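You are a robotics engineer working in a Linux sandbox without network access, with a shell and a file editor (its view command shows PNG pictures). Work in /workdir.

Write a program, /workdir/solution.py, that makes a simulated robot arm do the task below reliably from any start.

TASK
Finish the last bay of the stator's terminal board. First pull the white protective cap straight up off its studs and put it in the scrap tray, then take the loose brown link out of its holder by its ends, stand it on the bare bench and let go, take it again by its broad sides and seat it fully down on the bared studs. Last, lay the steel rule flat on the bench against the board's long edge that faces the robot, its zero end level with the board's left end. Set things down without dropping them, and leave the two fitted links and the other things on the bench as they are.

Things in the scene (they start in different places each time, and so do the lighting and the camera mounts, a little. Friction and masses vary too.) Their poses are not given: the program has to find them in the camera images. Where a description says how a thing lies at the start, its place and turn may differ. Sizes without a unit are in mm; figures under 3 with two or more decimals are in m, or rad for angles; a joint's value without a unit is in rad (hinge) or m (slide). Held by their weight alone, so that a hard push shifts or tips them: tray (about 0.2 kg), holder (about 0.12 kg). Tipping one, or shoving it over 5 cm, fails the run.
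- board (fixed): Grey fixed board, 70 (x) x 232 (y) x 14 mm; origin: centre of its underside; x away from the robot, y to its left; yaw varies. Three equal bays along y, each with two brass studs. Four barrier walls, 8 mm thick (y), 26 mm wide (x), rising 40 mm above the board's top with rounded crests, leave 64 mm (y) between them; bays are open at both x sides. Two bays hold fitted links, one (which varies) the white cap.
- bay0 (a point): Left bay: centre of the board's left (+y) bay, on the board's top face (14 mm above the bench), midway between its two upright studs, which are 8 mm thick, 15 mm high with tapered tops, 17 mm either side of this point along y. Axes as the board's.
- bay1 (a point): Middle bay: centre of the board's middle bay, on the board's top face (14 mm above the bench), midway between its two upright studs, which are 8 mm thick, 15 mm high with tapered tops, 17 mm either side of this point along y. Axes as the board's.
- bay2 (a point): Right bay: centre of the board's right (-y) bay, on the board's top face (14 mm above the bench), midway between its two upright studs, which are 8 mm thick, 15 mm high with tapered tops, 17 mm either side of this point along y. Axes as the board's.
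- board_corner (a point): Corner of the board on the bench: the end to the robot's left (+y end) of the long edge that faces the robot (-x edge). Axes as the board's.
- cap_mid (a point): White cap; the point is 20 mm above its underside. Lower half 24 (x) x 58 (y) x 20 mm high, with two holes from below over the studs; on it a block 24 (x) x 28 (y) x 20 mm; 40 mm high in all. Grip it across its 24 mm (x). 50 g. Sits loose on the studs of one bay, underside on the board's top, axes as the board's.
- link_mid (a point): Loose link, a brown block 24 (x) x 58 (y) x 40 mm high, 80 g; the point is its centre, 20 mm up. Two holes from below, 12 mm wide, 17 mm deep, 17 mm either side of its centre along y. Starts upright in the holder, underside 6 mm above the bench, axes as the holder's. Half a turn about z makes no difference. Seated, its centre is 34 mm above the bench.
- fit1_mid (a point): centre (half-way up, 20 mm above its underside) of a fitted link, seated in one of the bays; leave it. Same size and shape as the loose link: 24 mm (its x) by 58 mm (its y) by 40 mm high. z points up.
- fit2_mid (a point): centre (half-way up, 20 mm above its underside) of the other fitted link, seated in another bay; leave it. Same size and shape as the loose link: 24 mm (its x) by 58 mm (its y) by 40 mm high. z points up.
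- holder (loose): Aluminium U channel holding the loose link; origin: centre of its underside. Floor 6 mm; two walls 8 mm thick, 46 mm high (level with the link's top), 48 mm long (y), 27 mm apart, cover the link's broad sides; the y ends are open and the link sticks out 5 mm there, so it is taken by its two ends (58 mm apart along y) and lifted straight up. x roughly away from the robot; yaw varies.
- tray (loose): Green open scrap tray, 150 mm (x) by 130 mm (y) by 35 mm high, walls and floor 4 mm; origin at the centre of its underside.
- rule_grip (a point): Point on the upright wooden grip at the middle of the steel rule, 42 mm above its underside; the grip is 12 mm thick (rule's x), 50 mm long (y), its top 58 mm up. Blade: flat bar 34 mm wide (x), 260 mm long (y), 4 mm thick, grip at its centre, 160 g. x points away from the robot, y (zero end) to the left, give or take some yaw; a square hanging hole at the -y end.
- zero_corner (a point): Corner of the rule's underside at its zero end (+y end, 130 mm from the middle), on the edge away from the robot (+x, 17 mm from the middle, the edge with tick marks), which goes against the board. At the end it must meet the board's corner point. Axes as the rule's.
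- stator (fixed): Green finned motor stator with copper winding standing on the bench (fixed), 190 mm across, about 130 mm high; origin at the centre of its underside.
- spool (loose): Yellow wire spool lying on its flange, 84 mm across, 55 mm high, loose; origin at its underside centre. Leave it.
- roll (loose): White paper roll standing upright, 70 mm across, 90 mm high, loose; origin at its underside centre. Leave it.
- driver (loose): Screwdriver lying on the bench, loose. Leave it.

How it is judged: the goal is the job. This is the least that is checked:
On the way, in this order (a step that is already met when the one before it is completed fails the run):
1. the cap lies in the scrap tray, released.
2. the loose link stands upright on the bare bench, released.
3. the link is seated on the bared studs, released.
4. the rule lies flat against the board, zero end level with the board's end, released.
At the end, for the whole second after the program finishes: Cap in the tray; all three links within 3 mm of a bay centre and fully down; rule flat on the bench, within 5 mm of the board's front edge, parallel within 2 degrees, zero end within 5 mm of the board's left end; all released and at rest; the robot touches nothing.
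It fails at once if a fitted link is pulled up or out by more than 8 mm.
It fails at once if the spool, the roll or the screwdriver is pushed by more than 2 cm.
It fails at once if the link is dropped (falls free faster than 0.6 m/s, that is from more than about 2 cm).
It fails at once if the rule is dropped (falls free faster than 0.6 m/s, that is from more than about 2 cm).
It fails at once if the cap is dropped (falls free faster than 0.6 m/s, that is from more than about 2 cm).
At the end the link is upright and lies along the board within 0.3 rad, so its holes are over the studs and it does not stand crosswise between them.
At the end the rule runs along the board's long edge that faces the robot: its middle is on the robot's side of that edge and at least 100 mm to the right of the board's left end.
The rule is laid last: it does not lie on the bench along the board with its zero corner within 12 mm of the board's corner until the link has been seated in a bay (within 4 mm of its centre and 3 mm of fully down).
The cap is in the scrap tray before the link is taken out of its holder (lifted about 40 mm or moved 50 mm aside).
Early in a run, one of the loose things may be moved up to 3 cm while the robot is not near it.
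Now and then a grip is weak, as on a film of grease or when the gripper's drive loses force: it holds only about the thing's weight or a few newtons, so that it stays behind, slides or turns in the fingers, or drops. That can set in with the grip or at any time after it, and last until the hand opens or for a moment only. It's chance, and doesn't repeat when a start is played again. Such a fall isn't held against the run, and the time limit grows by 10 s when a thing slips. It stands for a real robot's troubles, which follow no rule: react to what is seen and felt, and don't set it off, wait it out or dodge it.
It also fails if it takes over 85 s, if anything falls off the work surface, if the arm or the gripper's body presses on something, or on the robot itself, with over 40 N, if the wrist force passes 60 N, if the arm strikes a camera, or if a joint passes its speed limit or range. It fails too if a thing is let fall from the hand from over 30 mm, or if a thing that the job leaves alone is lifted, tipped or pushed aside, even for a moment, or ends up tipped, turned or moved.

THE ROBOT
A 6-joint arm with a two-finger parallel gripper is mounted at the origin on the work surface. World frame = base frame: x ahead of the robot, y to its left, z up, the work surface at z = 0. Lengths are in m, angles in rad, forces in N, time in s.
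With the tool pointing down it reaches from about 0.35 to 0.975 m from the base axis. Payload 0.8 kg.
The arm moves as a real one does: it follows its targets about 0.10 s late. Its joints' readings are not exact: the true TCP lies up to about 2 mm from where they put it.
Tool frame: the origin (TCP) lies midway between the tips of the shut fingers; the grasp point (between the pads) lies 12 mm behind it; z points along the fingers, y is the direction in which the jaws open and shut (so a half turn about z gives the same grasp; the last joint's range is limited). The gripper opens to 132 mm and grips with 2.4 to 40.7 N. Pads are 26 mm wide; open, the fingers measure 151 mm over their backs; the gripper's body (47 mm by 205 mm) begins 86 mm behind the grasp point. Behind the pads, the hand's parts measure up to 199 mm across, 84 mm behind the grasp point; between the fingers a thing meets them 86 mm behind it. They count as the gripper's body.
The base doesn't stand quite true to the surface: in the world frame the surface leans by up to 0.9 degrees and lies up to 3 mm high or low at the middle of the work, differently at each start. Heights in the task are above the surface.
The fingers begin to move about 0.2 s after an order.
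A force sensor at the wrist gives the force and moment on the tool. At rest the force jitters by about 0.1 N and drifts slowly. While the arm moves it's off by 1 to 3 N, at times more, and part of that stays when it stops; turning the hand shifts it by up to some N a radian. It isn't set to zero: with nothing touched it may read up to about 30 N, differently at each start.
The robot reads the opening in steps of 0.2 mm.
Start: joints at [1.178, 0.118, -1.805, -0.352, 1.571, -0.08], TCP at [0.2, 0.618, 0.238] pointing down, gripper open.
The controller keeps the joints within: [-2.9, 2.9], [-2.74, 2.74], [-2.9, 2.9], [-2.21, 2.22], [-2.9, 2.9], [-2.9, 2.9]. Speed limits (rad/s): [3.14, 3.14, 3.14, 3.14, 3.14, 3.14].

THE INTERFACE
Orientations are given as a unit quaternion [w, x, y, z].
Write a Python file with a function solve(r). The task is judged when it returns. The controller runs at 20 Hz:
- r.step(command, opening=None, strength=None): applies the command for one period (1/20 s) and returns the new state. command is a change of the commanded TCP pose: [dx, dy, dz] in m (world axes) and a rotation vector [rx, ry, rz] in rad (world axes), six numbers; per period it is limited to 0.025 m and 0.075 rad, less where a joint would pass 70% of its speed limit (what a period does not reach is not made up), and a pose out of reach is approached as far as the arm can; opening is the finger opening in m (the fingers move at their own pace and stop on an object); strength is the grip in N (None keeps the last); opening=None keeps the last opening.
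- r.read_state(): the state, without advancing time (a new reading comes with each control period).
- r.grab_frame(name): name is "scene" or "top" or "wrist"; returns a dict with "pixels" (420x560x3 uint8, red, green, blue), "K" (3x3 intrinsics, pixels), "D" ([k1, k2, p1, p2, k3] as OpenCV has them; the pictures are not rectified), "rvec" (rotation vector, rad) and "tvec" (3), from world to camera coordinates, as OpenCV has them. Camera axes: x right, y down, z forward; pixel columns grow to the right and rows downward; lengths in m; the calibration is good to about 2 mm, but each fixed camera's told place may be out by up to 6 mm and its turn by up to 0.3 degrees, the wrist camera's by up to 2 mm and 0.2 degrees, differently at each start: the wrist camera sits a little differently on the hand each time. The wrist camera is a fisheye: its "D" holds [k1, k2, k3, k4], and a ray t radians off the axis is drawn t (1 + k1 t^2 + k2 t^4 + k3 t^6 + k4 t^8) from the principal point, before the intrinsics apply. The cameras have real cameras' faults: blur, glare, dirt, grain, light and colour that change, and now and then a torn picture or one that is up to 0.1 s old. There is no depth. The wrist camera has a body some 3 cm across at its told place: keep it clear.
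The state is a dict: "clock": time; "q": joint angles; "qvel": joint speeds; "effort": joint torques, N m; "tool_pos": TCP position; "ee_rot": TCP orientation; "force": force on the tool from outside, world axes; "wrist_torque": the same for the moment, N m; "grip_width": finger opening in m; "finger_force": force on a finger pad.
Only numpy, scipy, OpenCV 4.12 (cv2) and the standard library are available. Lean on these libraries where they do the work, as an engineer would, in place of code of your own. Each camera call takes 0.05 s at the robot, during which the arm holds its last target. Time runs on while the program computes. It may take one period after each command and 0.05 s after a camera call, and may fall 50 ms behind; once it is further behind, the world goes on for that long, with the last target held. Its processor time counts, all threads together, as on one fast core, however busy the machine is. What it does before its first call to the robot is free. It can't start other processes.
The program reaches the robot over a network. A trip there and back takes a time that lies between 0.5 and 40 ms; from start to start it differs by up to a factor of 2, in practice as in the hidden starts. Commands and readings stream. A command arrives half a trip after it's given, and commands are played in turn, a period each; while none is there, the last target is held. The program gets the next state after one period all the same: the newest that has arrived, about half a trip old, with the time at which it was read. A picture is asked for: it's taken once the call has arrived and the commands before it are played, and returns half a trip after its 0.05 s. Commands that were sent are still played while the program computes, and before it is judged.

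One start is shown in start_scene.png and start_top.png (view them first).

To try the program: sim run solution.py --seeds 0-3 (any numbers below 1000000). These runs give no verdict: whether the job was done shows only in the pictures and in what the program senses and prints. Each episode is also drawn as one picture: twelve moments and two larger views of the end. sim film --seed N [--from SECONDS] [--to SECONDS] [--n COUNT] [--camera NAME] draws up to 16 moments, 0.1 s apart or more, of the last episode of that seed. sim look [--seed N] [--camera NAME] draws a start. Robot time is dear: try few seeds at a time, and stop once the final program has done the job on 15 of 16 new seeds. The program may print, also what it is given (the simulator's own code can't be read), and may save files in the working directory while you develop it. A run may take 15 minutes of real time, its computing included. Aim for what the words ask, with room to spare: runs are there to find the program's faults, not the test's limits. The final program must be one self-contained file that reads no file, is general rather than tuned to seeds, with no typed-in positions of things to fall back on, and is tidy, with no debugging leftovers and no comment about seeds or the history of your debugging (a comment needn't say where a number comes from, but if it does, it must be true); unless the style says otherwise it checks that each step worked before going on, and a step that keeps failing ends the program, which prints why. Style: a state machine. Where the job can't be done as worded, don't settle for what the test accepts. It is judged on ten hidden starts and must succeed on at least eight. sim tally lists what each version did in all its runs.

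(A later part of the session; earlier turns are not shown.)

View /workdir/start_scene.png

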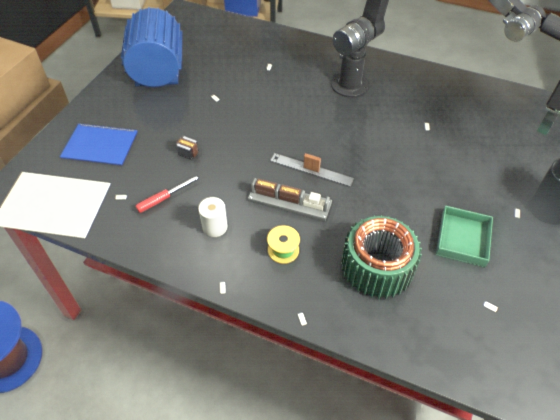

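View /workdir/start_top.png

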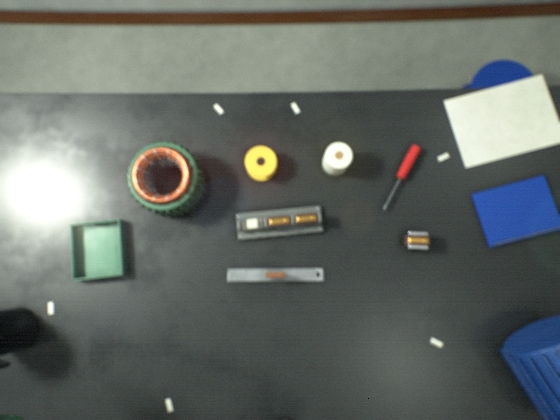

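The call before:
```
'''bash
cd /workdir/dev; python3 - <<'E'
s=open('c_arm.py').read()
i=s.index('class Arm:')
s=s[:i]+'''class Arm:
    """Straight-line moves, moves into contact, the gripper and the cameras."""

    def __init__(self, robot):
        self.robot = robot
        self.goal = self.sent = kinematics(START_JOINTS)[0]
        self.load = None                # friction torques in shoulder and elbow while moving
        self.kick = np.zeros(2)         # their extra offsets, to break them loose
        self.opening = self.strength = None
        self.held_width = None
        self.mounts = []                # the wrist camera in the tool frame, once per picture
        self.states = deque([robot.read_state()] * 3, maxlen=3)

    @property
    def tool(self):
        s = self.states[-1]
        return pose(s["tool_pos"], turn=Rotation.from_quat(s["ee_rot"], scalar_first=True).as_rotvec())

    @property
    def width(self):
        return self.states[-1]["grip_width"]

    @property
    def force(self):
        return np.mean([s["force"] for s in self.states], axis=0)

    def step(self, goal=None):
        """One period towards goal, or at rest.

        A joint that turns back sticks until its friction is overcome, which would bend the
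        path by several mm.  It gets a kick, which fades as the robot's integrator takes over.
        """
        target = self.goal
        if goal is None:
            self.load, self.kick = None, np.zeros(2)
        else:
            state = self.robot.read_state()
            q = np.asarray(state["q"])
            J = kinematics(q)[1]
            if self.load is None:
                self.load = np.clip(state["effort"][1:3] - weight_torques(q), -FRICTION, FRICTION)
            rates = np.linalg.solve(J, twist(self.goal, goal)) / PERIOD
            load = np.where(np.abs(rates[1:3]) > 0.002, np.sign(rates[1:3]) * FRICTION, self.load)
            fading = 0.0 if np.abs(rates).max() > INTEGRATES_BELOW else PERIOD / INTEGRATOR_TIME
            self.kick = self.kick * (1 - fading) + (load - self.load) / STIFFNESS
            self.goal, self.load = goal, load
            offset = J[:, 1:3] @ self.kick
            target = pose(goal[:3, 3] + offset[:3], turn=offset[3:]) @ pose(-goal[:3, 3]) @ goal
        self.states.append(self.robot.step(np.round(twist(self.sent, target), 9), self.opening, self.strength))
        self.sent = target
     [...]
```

View /workdir/pics/m.png

```text
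10 [0.83, 0.91, 0.83, 0.91, 0.89, 0.92] 1  11 [0.6, 0.56, 0.54, 0.69, 0.7, 0.67] 2 [0 12 [0.83, 0.92, 0.81, 0.91, 0.88, 0.88] 0  13 [0.8, 0.9, 0.87, 0.87, 0.89, 0.94] 0 [0 14 [0.8, 0.9, 0.82, 0.85, 0.92, 0.9] 1 [0. 15 [0.83, 0.92, 0.77, 0.9, 0.9, 0.93] 1 [0 16 [0.84, 0.9, 0.83, 0.9, 0.9, 0.91] 0 [0. 17 [0.87, 0.9, 0.88, 0.9, 0.91, 0.94] 2 [0 18 [0.71, 0.83, 0.63, 0.85, 0.81, 0.89] 2  19 [0.88, 0.89, 0.89, 0.94, 0.9, 0.94] 0 [ 20 [0.86, 0.66, 0.84, 0.91, 0.88, 0.92] 1  21 [0.83, 0.92, 0.82, 0.9, 0.92, 0.92] 2 [ 22 [0.88, 0.9, 0.85, 0.89, 0.88, 0.93] 1 [ 23 [0.88, 0.9, 0.88, 0.89, 0.87, 0.93] 2 [ 24 [0.88, 0.86, 0.88, 0.9, 0.9, 0.96] 0 [0 25 [0.79, 0.9, 0.85, 0.87, 0.89, 0.93] 1 [ 26 [0.83, 0.88, 0.87, 0.87, 0.9, 0.94] 2 [ 27 [0.83, 0.92, 0.87, 0.93, 0.9, 0.92] 0 [ 28 [0.72, 0.91, 0.87, 0.9, 0.89, 0.95] 2 [ 29 [0.81, 0.85, 0.83, 0.92, 0.91, 0.94] 2  30 [0.87, 0.91, 0.85, 0.88, 0.9, 0.94] 0 [ 31 [0.86, 0.87, 0.86, 0.92, 0.9, 0.93] 2 [ 32 [0.64, 0.88, 0.86, 0.87, 0.86, 0.95] 1  33 [0.88, 0.85, 0.89, 0.92, 0.92, 0.93] 2  seed 10: ran (52.37 s, 0.53 s of it while the program computed)
  peaks (forces smoothed over 0.04 s; joint_speed as a share of its limit): {'wrist_N': 10.18, 'joint_speed': 0.48}
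  printed:
      0.0 s  survey
      0.1 s  #find 0.77 [628.  284.8] 0
      0.1 s  #find 0.86 [396.  364.8] 7
      0.1 s  #find 0.87 [473.  10.] 2
      0.1 s  #find 0.75 [612.  37.] -7
      0.1 s  #find 0.86 [ 461.6 -312. ] 13
      0.1 s  #find 0.90 [ 773.6 -181.2] 0
      0.1 s  measure_board
      3.7 s  #board 0.80 0.85 [ 612.43   35.71   -1.26    2.6     8.59 -111.43]
      3.7 s  take_cap
      5.0 s  #fit 0.86 [-0.43  0.06 -1.25] at [612.12  35.73  11.49]
      6.6 s  #grip 23.8 28.0 [0.22 0.21 0.46]
      6.7 s  #in hand 0.60 [-0.23  0.   19.45] [-0.3  -1.49 19.42]
      7.7 s  scrap_cap
      7.7 s  #detour
     10.7 s  #tray 0.68 [ 0.   -4.    1.58]
        touch True moved 11.4 of 23.0 peak 7.2 z 25.2
     13.7 s  check_cap
     13.9 s  #cap in tray 0.72
     13.9 s  take_link
     13.9 s  #spot [ 0.54 -0.21] 0.090
     17.3 s  #match 0.90 [ 0. -2.  0.]
     19.0 s  #fit 0.75 [-0.1   0.38  0.09] at [ 461.04 -314.51    4.97]
     20.6 s  #grip 57.9 28.0 [-0.16 -0.51  0.45]
     20.7 s  #in hand 0.55 [ 0.26 -0.   18.85] [ 0.1  -0.97 18.81]
     21.8 s  stand_link
     23.2 s  #hold 0.68 of 0.55 [ 0.   -0.07  0.09  0.03 -0.02 -0.52]
        touch True moved 7.5 of 15.0 peak 6.6 z 17.5
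     26.1 s  retake_link
     28.1 s  #match 0.90 [ 0. -2.  0.]
     29.4 s  #fit 0.72 [-0.39  0.15 -0.91] at [ 545.24 -213.65   -2.1 ]
     30.9 s  #grip 23.8 28.0 [ 0.17 -0.08  0.47]
     31.1 s  #in hand 0.66 [ 0.08 -0.   19.87] [ 0.13 -0.9  19.89]
     32.2 s  seat_link
     33.9 s  #hold 0.60 of 0.66 [ 0.01 -0.03  0.51  0.01  0.   -0.35]
     33.9 s  #board 0.78 [-0.48 -0.25  0.37] -0.02
     35.6 s  #entry [ 0.05  0.03 19.27]
        touch False moved 20.4 of 24.0 peak 4.5 z 32.4
     36.8 s  #seated [ 1.78  0.06 -1.1 ]
     37.9 s  check_link
     38.1 s  #link 0.71 [ 1.89  0.6  -0.06]
     38.1 s  take_rule
     40.4 s  #match 0.88 [-16.   8.   0.]
     41.6 s  #fit 0.83 [-0.48  0.24  0.14] at [457.53  17.13   0.65]
     43.2 s  #grip 11.8 28.0 [ 0.31 -0.06  0.49]
     43.3 s  #in hand 0.73 [ 0.19 -0.   34.49] [ 0.22 -0.96 34.49]
     44.4 s  lay_rule
     45.6 s  #hold 0.67 of 0.73 [-0.02 -0.12  0.91 -0.48 -0.35  1.13]
     45.6 s  #board 0.69 [ 1.05 -0.12  0.1 ] 0.61
        touch True moved 5.3 of 15.0 peak 8.2 z 37.2
        touch True moved 3.7 of 8.0 peak 4.1 z 37.0
     49.4 s  check_rule
     50.9 s  #board 0.59 [-0.46 -0.05 -0.28] -0.60
     50.9 s    gap -0.2 mm, zero end -1.1 mm, -0.03 degrees
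    Done.
    END 51.0 data/run_223316963.pkl
seed 11: ran (54.23 s, 0.88 s of it while the program computed)
  peaks (forces smoothed over 0.04 s; joint_speed as a share of its limit): {'wrist_N': 13.93, 'joint_speed': 0.45}
  printed:
      0.0 s  survey
      0.1 s  #find 0.61 [692. 320.] 0
      0.1 s  #find 0.85 [413.6 400. ] -14
      0.1 s  #find 0.85 [ 425. -140.] 9
      0.1 s  #find 0.64 [537. -88.] -7
      0.1 s  #find 0.77 [ 576.  -394.4] -4
      0.1 s  #find 0.71 [ 662.  -211.2] 0
      0.1 s  measure_board
      3.8 s  #board 0.74 0.82 [ 540.47  -92.09   -6.33   -6.09  -10.11 -149.22]
      3.8 s  take_cap
      5.1 s  #fit 0.80 [-0.77  0.63  0.9 ] at [ 528.86 -162.56    8.95]
      6.6 s  #grip 23.8 28.0 [ 0.01 -0.38  0.4 ]
      6.7 s  #in hand 0.45 [ 0.47 -0.   19.4 ] [ 0.45  0.63 19.39]
      7.7 s  scrap_cap
     10.9 s  #tray 0.66 [  8.   -20.   -10.91]
        touch True moved 8.8 of 23.0 peak 6.3 z 15.0
     14.6 s  check_cap
     14.8 s  #cap in tray 0.77
     14.8 s  take_link
     14.8 s  #spot [ 0.42 -0.38] 0.091
     18.6 s  #match 0.91 [2. 2. 0.]
     19.9 s  #fit 0.60 [0.07 1.   0.78] at [ 579.11 -391.02    3.05]
     21.4 s  #grip 57.9 28.0 [-0.01 -0.1   0.35]
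     21.6 s  #in hand 0.67 [ 0.02 -0.   18.75] [-0.12  0.66 18.67]
     22.6 s  stand_link
     24.1 s  #hold 0.49 of 0.67 [ 0.    0.02  0.01 -0.05 -0.02  1.75]
     24.1 s    it has shifted or turned in the fingers
     24.1 s  #hold 0.51 0.60 [ -1.44   0.02  -0.63  -0.49 -43.26   1.2 ]
        touch True moved 10.7 of 27.0 peak 6.6 z 15.5
     27.4 s  retake_link
     29.8 s  #match 0.93 [4. 0. 0.]
     31.0 s  #fit 0.74 [-0.64  0.28 -1.21] at [ 427.76 -381.46   -3.62]
     32.6 s  #grip 23.8 28.1 [-0.15 -0.3   0.42]
     32.7 s  #in hand 0.75 [ 0.29  0.   19.82] [ 0.41  0.87 19.88]
     33.8 s  seat_link
     35.7 s  #hold 0.79 of 0.75 [ 0.01  0.02  0.32  0.01 -0.08 -0.6 ]
     35.7 s  #board 0.80 [-0.89 -0.08  0.39] -0.00
     37.2 s  #entry [ 0.19  0.24 19.36]
        touch True moved 18.4 of 24.0 peak 13.9 z 29.6
     38.4 s  #seated [ 1.46 -0.21  0.99]
     39.5 s  check_link
     39.7 s  #link 0.83 [ 1.93 -0.95  0.06]
     39.7 s  take_rule
     41.8 s  #match 0.89 [10. -4.  0.]
     43.3 s  #fit 0.81 [-0.71  0.91  1.72] at [ 432.99 -143.21   -4.63]
     44.8 s  #grip 11.8 28.0 [-0.17 -0.36  0.3 ]
     45.0 s  #in hand 0.57 [ 0.11  0.   34.3 ] [-0.04  1.12 34.36]
     46.1 s  lay_rule
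     47.6 s  #hold 0.71 of 0.57 [ 0.01  0.03 -0.3   0.18  0.18 -0.37]
     47.6 s  #board 0.80 [-0.15 -0.33  0.31] 0.02
        touch True moved 5.9 of 15.0 peak 5.9 z 29.5
        touch True moved 4.9 of 8.0 peak 10.5 z 29.8
     51.6 s  check_rule
     52.8 s  #board 0.64 [ 0.72 -0.17  0.25] 0.02
     52.8 s    gap 0.1 mm, zero end -0.5 mm, -0.01 degrees
    Done.
    END 52.9 data/run_223317275.pkl
seed 12: ran (54.76 s, 0.57 s of it while the program computed)
  peaks (forces smoothed over 0.04 s; joint_speed as a share of its limit): {'wrist_N': 14.58, 'joint_speed': 0.49}
  printed:
      0.0 s  survey
      0.1 s  #find 0.74 [628. 360.] 0
      0.1 s  #find 0.78 [420.  396.8] -7
      0.1 s  #find 0.88 [525. -35.] 6
      0.1 s  #find 0.84 [678. -53.] -7
      0.1 s  #find 0.86 [ 564.  -294.4] 17
      0.1 s  #find 0.76 [ 794.  -201.6] 0
      0.1 s  measure_board
      3.5 s  #board 0.82 0.87 [ 670.45  -56.27    1.24   -3.59  -12.55 -105.31]
      3.5 s  take_cap
      5.0 s  #fit 0.68 [ 0.39  1.25 -4.84] at [678.24  16.64  10.18]
      6.5 s  #grip 23.8 28.0 [0.1  0.15 0.38]
      6.7 s  #in hand 0.72 [ 0.11  0.   19.38] [-0.06  0.3  19.3 ]
      7.7 s  scrap_cap
      7.7 s  #detour
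     11.2 s  #tray 0.65 [16.    8.   -3.77]
        touch True moved 16.5 of 23.0 peak 6.3 z 14.6
     15.2 s  check_cap
     15.4 s  #cap in tray 0.81
     15.4 s  take_link
     15.4 s  #spot [ 0.43 -0.22] 0.091
     19.0 s  #match 0.88 [-2. -2.  0.]
     20.2 s  #fit 0.73 [-0.07  0.37  1.55] at [ 561.97 -297.04    8.66]
     21.7 s  #grip 57.9 28.0 [ 0.09 -0.07  0.4 ]
     21.9 s  #in hand 0.55 [-0.05 -0.   18.79] [-0.16 -0.28 18.76]
     22.9 s  stand_link
     24.4 s  #hold 0.42 of 0.55 [-0.01 -0.04 -0.1  -0.    0.02  0.78]
        touch True moved 5.2 of 15.0 peak 7.0 z 19.9
     27.2 s  retake_link
     28.9 s  #match 0.94 [-2.  0.  0.]
     30.4 s  #fit 0.82 [ 0.21  0.03 -0.48] at [ 429.84 -216.07    0.64]
     31.9 s  #grip 23.8 27.9 [0.23 0.   0.45]
     32.0 s  #in hand 0.73 [ 0.01  0.   19.85] [-0.07  0.1  19.82]
     33.1 s  seat_link
     35.3 s  #hold 0.62 of 0.73 [-0.   -0.06  0.04  0.01  0.01 -0.19]
     35.3 s  #board 0.87 [0.18 0.02 0.31] -0.03
     37.2 s  #entry [ 0.04  0.17 19.28]
        touch False moved 19.6 of 24.0 peak 8.7 z 34.8
     38.4 s  #seated [ 1.48  0.23 -0.36]
     39.6 s  check_link
     39.8 s  #link 0.86 [ 2.    0.22 -0.09]
     39.8 s  take_rule
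     42.6 s  #match 0.88 [ 0. -4.  0.]
     43.8 s  #fit 0.79 [0.15 0.42 0.38] at [525.2  -40.18   0.59]
     45.4 s  #grip 11.8 28.0 [0.17 0.08 0.43]
     45.5 s  #in hand 0.72 [ 0.15 -0.   34.42] [ 0.2   0.12 34.4 ]
     46.6 s  lay_rule
     47.9 s  #hold 0.53 of 0.72 [ 0.   -0.03 -0.31  0.24  0.13 -0.92]
     47.9 s    it has slid down in the fingers
     47.9 s  #hold 0.69 0.69 [ 0.02 -0.01  0.73  0.14  0.34  0.29]
     47.9 s  #board 0.81 [ 0.67 -0.51  0.31] 0.02
        touch True moved 8.0 of 15.0 peak 6.3 z 35.8
        touch True moved 4.2 of 8.0 peak 8.0 z 36.1
     52.0 s  check_rule
     53.3 s  #board 0.71 [-0.58  0.23  0.49] 0.03
     53.3 s    gap -0.1 mm, zero end -0.8 mm, +0.03 degrees
    Done.
    END 53.4 data/run_223316351.pkl
seed 13: ran (56.58 s, 0.58 s of it while the program computed)
  peaks (forces smoothed over 0.04 s; joint_speed as a share of its limit): {'wrist_N': 12.76, 'joint_speed': 0.53}
  printed:
      0.0 s  survey
      0.1 s  #find 0.73 [644.  356.8] 0
      0.1 s  #find 0.82 [432.8 388.8] -14
      0.1 s  #find 0.87 [473.   5.] 2
      0.1 s  #find 0.83 [640.  35.] -5
      0.1 s  #find 0.86 [ 553.6 -416. ] 25
      0.1 s  #find 0.89 [ 764.  -117.6] 0
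      0.1 s  measure_board
      4.5 s  #board 0.84 0.92 [630.83  31.47  -1.16   0.61   8.95 -80.08]
      4.5 s  take_cap
      6.2 s  #fit 0.80 [ 0.27  0.35 -1.73] at [636.98 103.58  11.12]
      7.8 s  #grip 23.8 28.0 [0.27 0.04 0.52]
      7.9 s  #in hand 0.53 [ 0.05  0.   19.51] [-0.13  1.39 19.44]
      8.9 s  scrap_cap
      8.9 s  #detour
     11.8 s  #tray 0.73 [-8.   -4.    0.95]
        touch True moved 12.1 of 23.0 peak 7.7 z 23.8
     14.8 s  check_cap
     15.1 s  #cap in tray 0.60
     15.1 s  take_link
     15.1 s  #spot [ 0.54 -0.29] 0.092
     19.1 s  #match 0.91 [-4. -4.  0.]
     20.4 s  #fit 0.70 [-0.33  0.66 -0.9 ] at [ 549.5  -420.5     3.86]
     22.0 s  #grip 57.9 28.0 [0.3 0.4 0.3]
     22.1 s  #in hand 0.66 [-0.41  0.   18.7 ] [-0.64  1.19 18.64]
     23.2 s  stand_link
     24.9 s  #hold 0.59 of 0.66 [-0.02  0.03 -0.14 -0.01  0.08  0.65]
        touch True moved 8.0 of 15.0 peak 6.8 z 17.3
     27.8 s  retake_link
     30.0 s  #match 0.93 [-2.  2.  0.]
     31.7 s  #fit 0.82 [ 0.32 -0.    0.78] at [ 543.97 -287.05   -0.29]
     33.2 s  #grip 23.8 28.0 [0.42 0.21 0.54]
     33.4 s  #in hand 0.71 [ 0.24  0.   19.93] [ 0.1   1.19 19.88]
     34.5 s  seat_link
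     37.5 s  #hold 0.71 of 0.71 [-0.01 -0.02 -0.18 -0.01  0.02  0.15]
     37.5 s  #board 0.90 [0.38 0.01 0.2 ] 0.00
     39.4 s  #entry [ 0.06  0.02 19.27]
        touch True moved 17.8 of 24.0 peak 13.0 z 34.2
     40.6 s  #seated [2.32 0.23 1.47]
     41.8 s  check_link
     42.0 s  #link 0.85 [1.94 0.93 0.13]
     42.0 s  take_rule
     44.1 s  #match 0.86 [  8. -26.   0.]
     45.8 s  #fit 0.76 [0.37 0.06 0.23] at [480.43 -19.29   0.84]
     47.3 s  #grip 11.8 28.0 [ 0.38 -0.    0.56]
     47.5 s  #in hand 0.83 [-0.04  0.   34.56] [-0.15  1.23 34.61]
     48.6 s  lay_rule
     50.0 s  #hold 0.69 of 0.83 [-0.01  0.1   0.11  0.27 -0.1  -1.39]
     50.0 s  #board 0.77 [ 0.62 -0.64 -0.06] 0.06
        touch True moved 7.1 of 15.0 peak 7.2 z 34.6
        touch False moved 4.7 of 8.0 peak 3.0 z 34.4
     54.0 s  check_rule
     55.1 s  #board 0.65 [-0.34 -0.07 -0.21] -0.06
     55.1 s    gap 0.0 mm, zero end +0.6 mm, -0.04 degrees
    Done.
    END 55.2 data/run_223319418.pkl
seed 10 drawn, picture: /workdir/pics/film_9_10.png
seed 11 drawn, picture: /workdir/pics/film_9_11.png
seed 12 drawn, picture: /workdir/pics/film_9_12.png
seed 13 drawn, picture: /workdir/pics/film_9_13.png
4 run
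```

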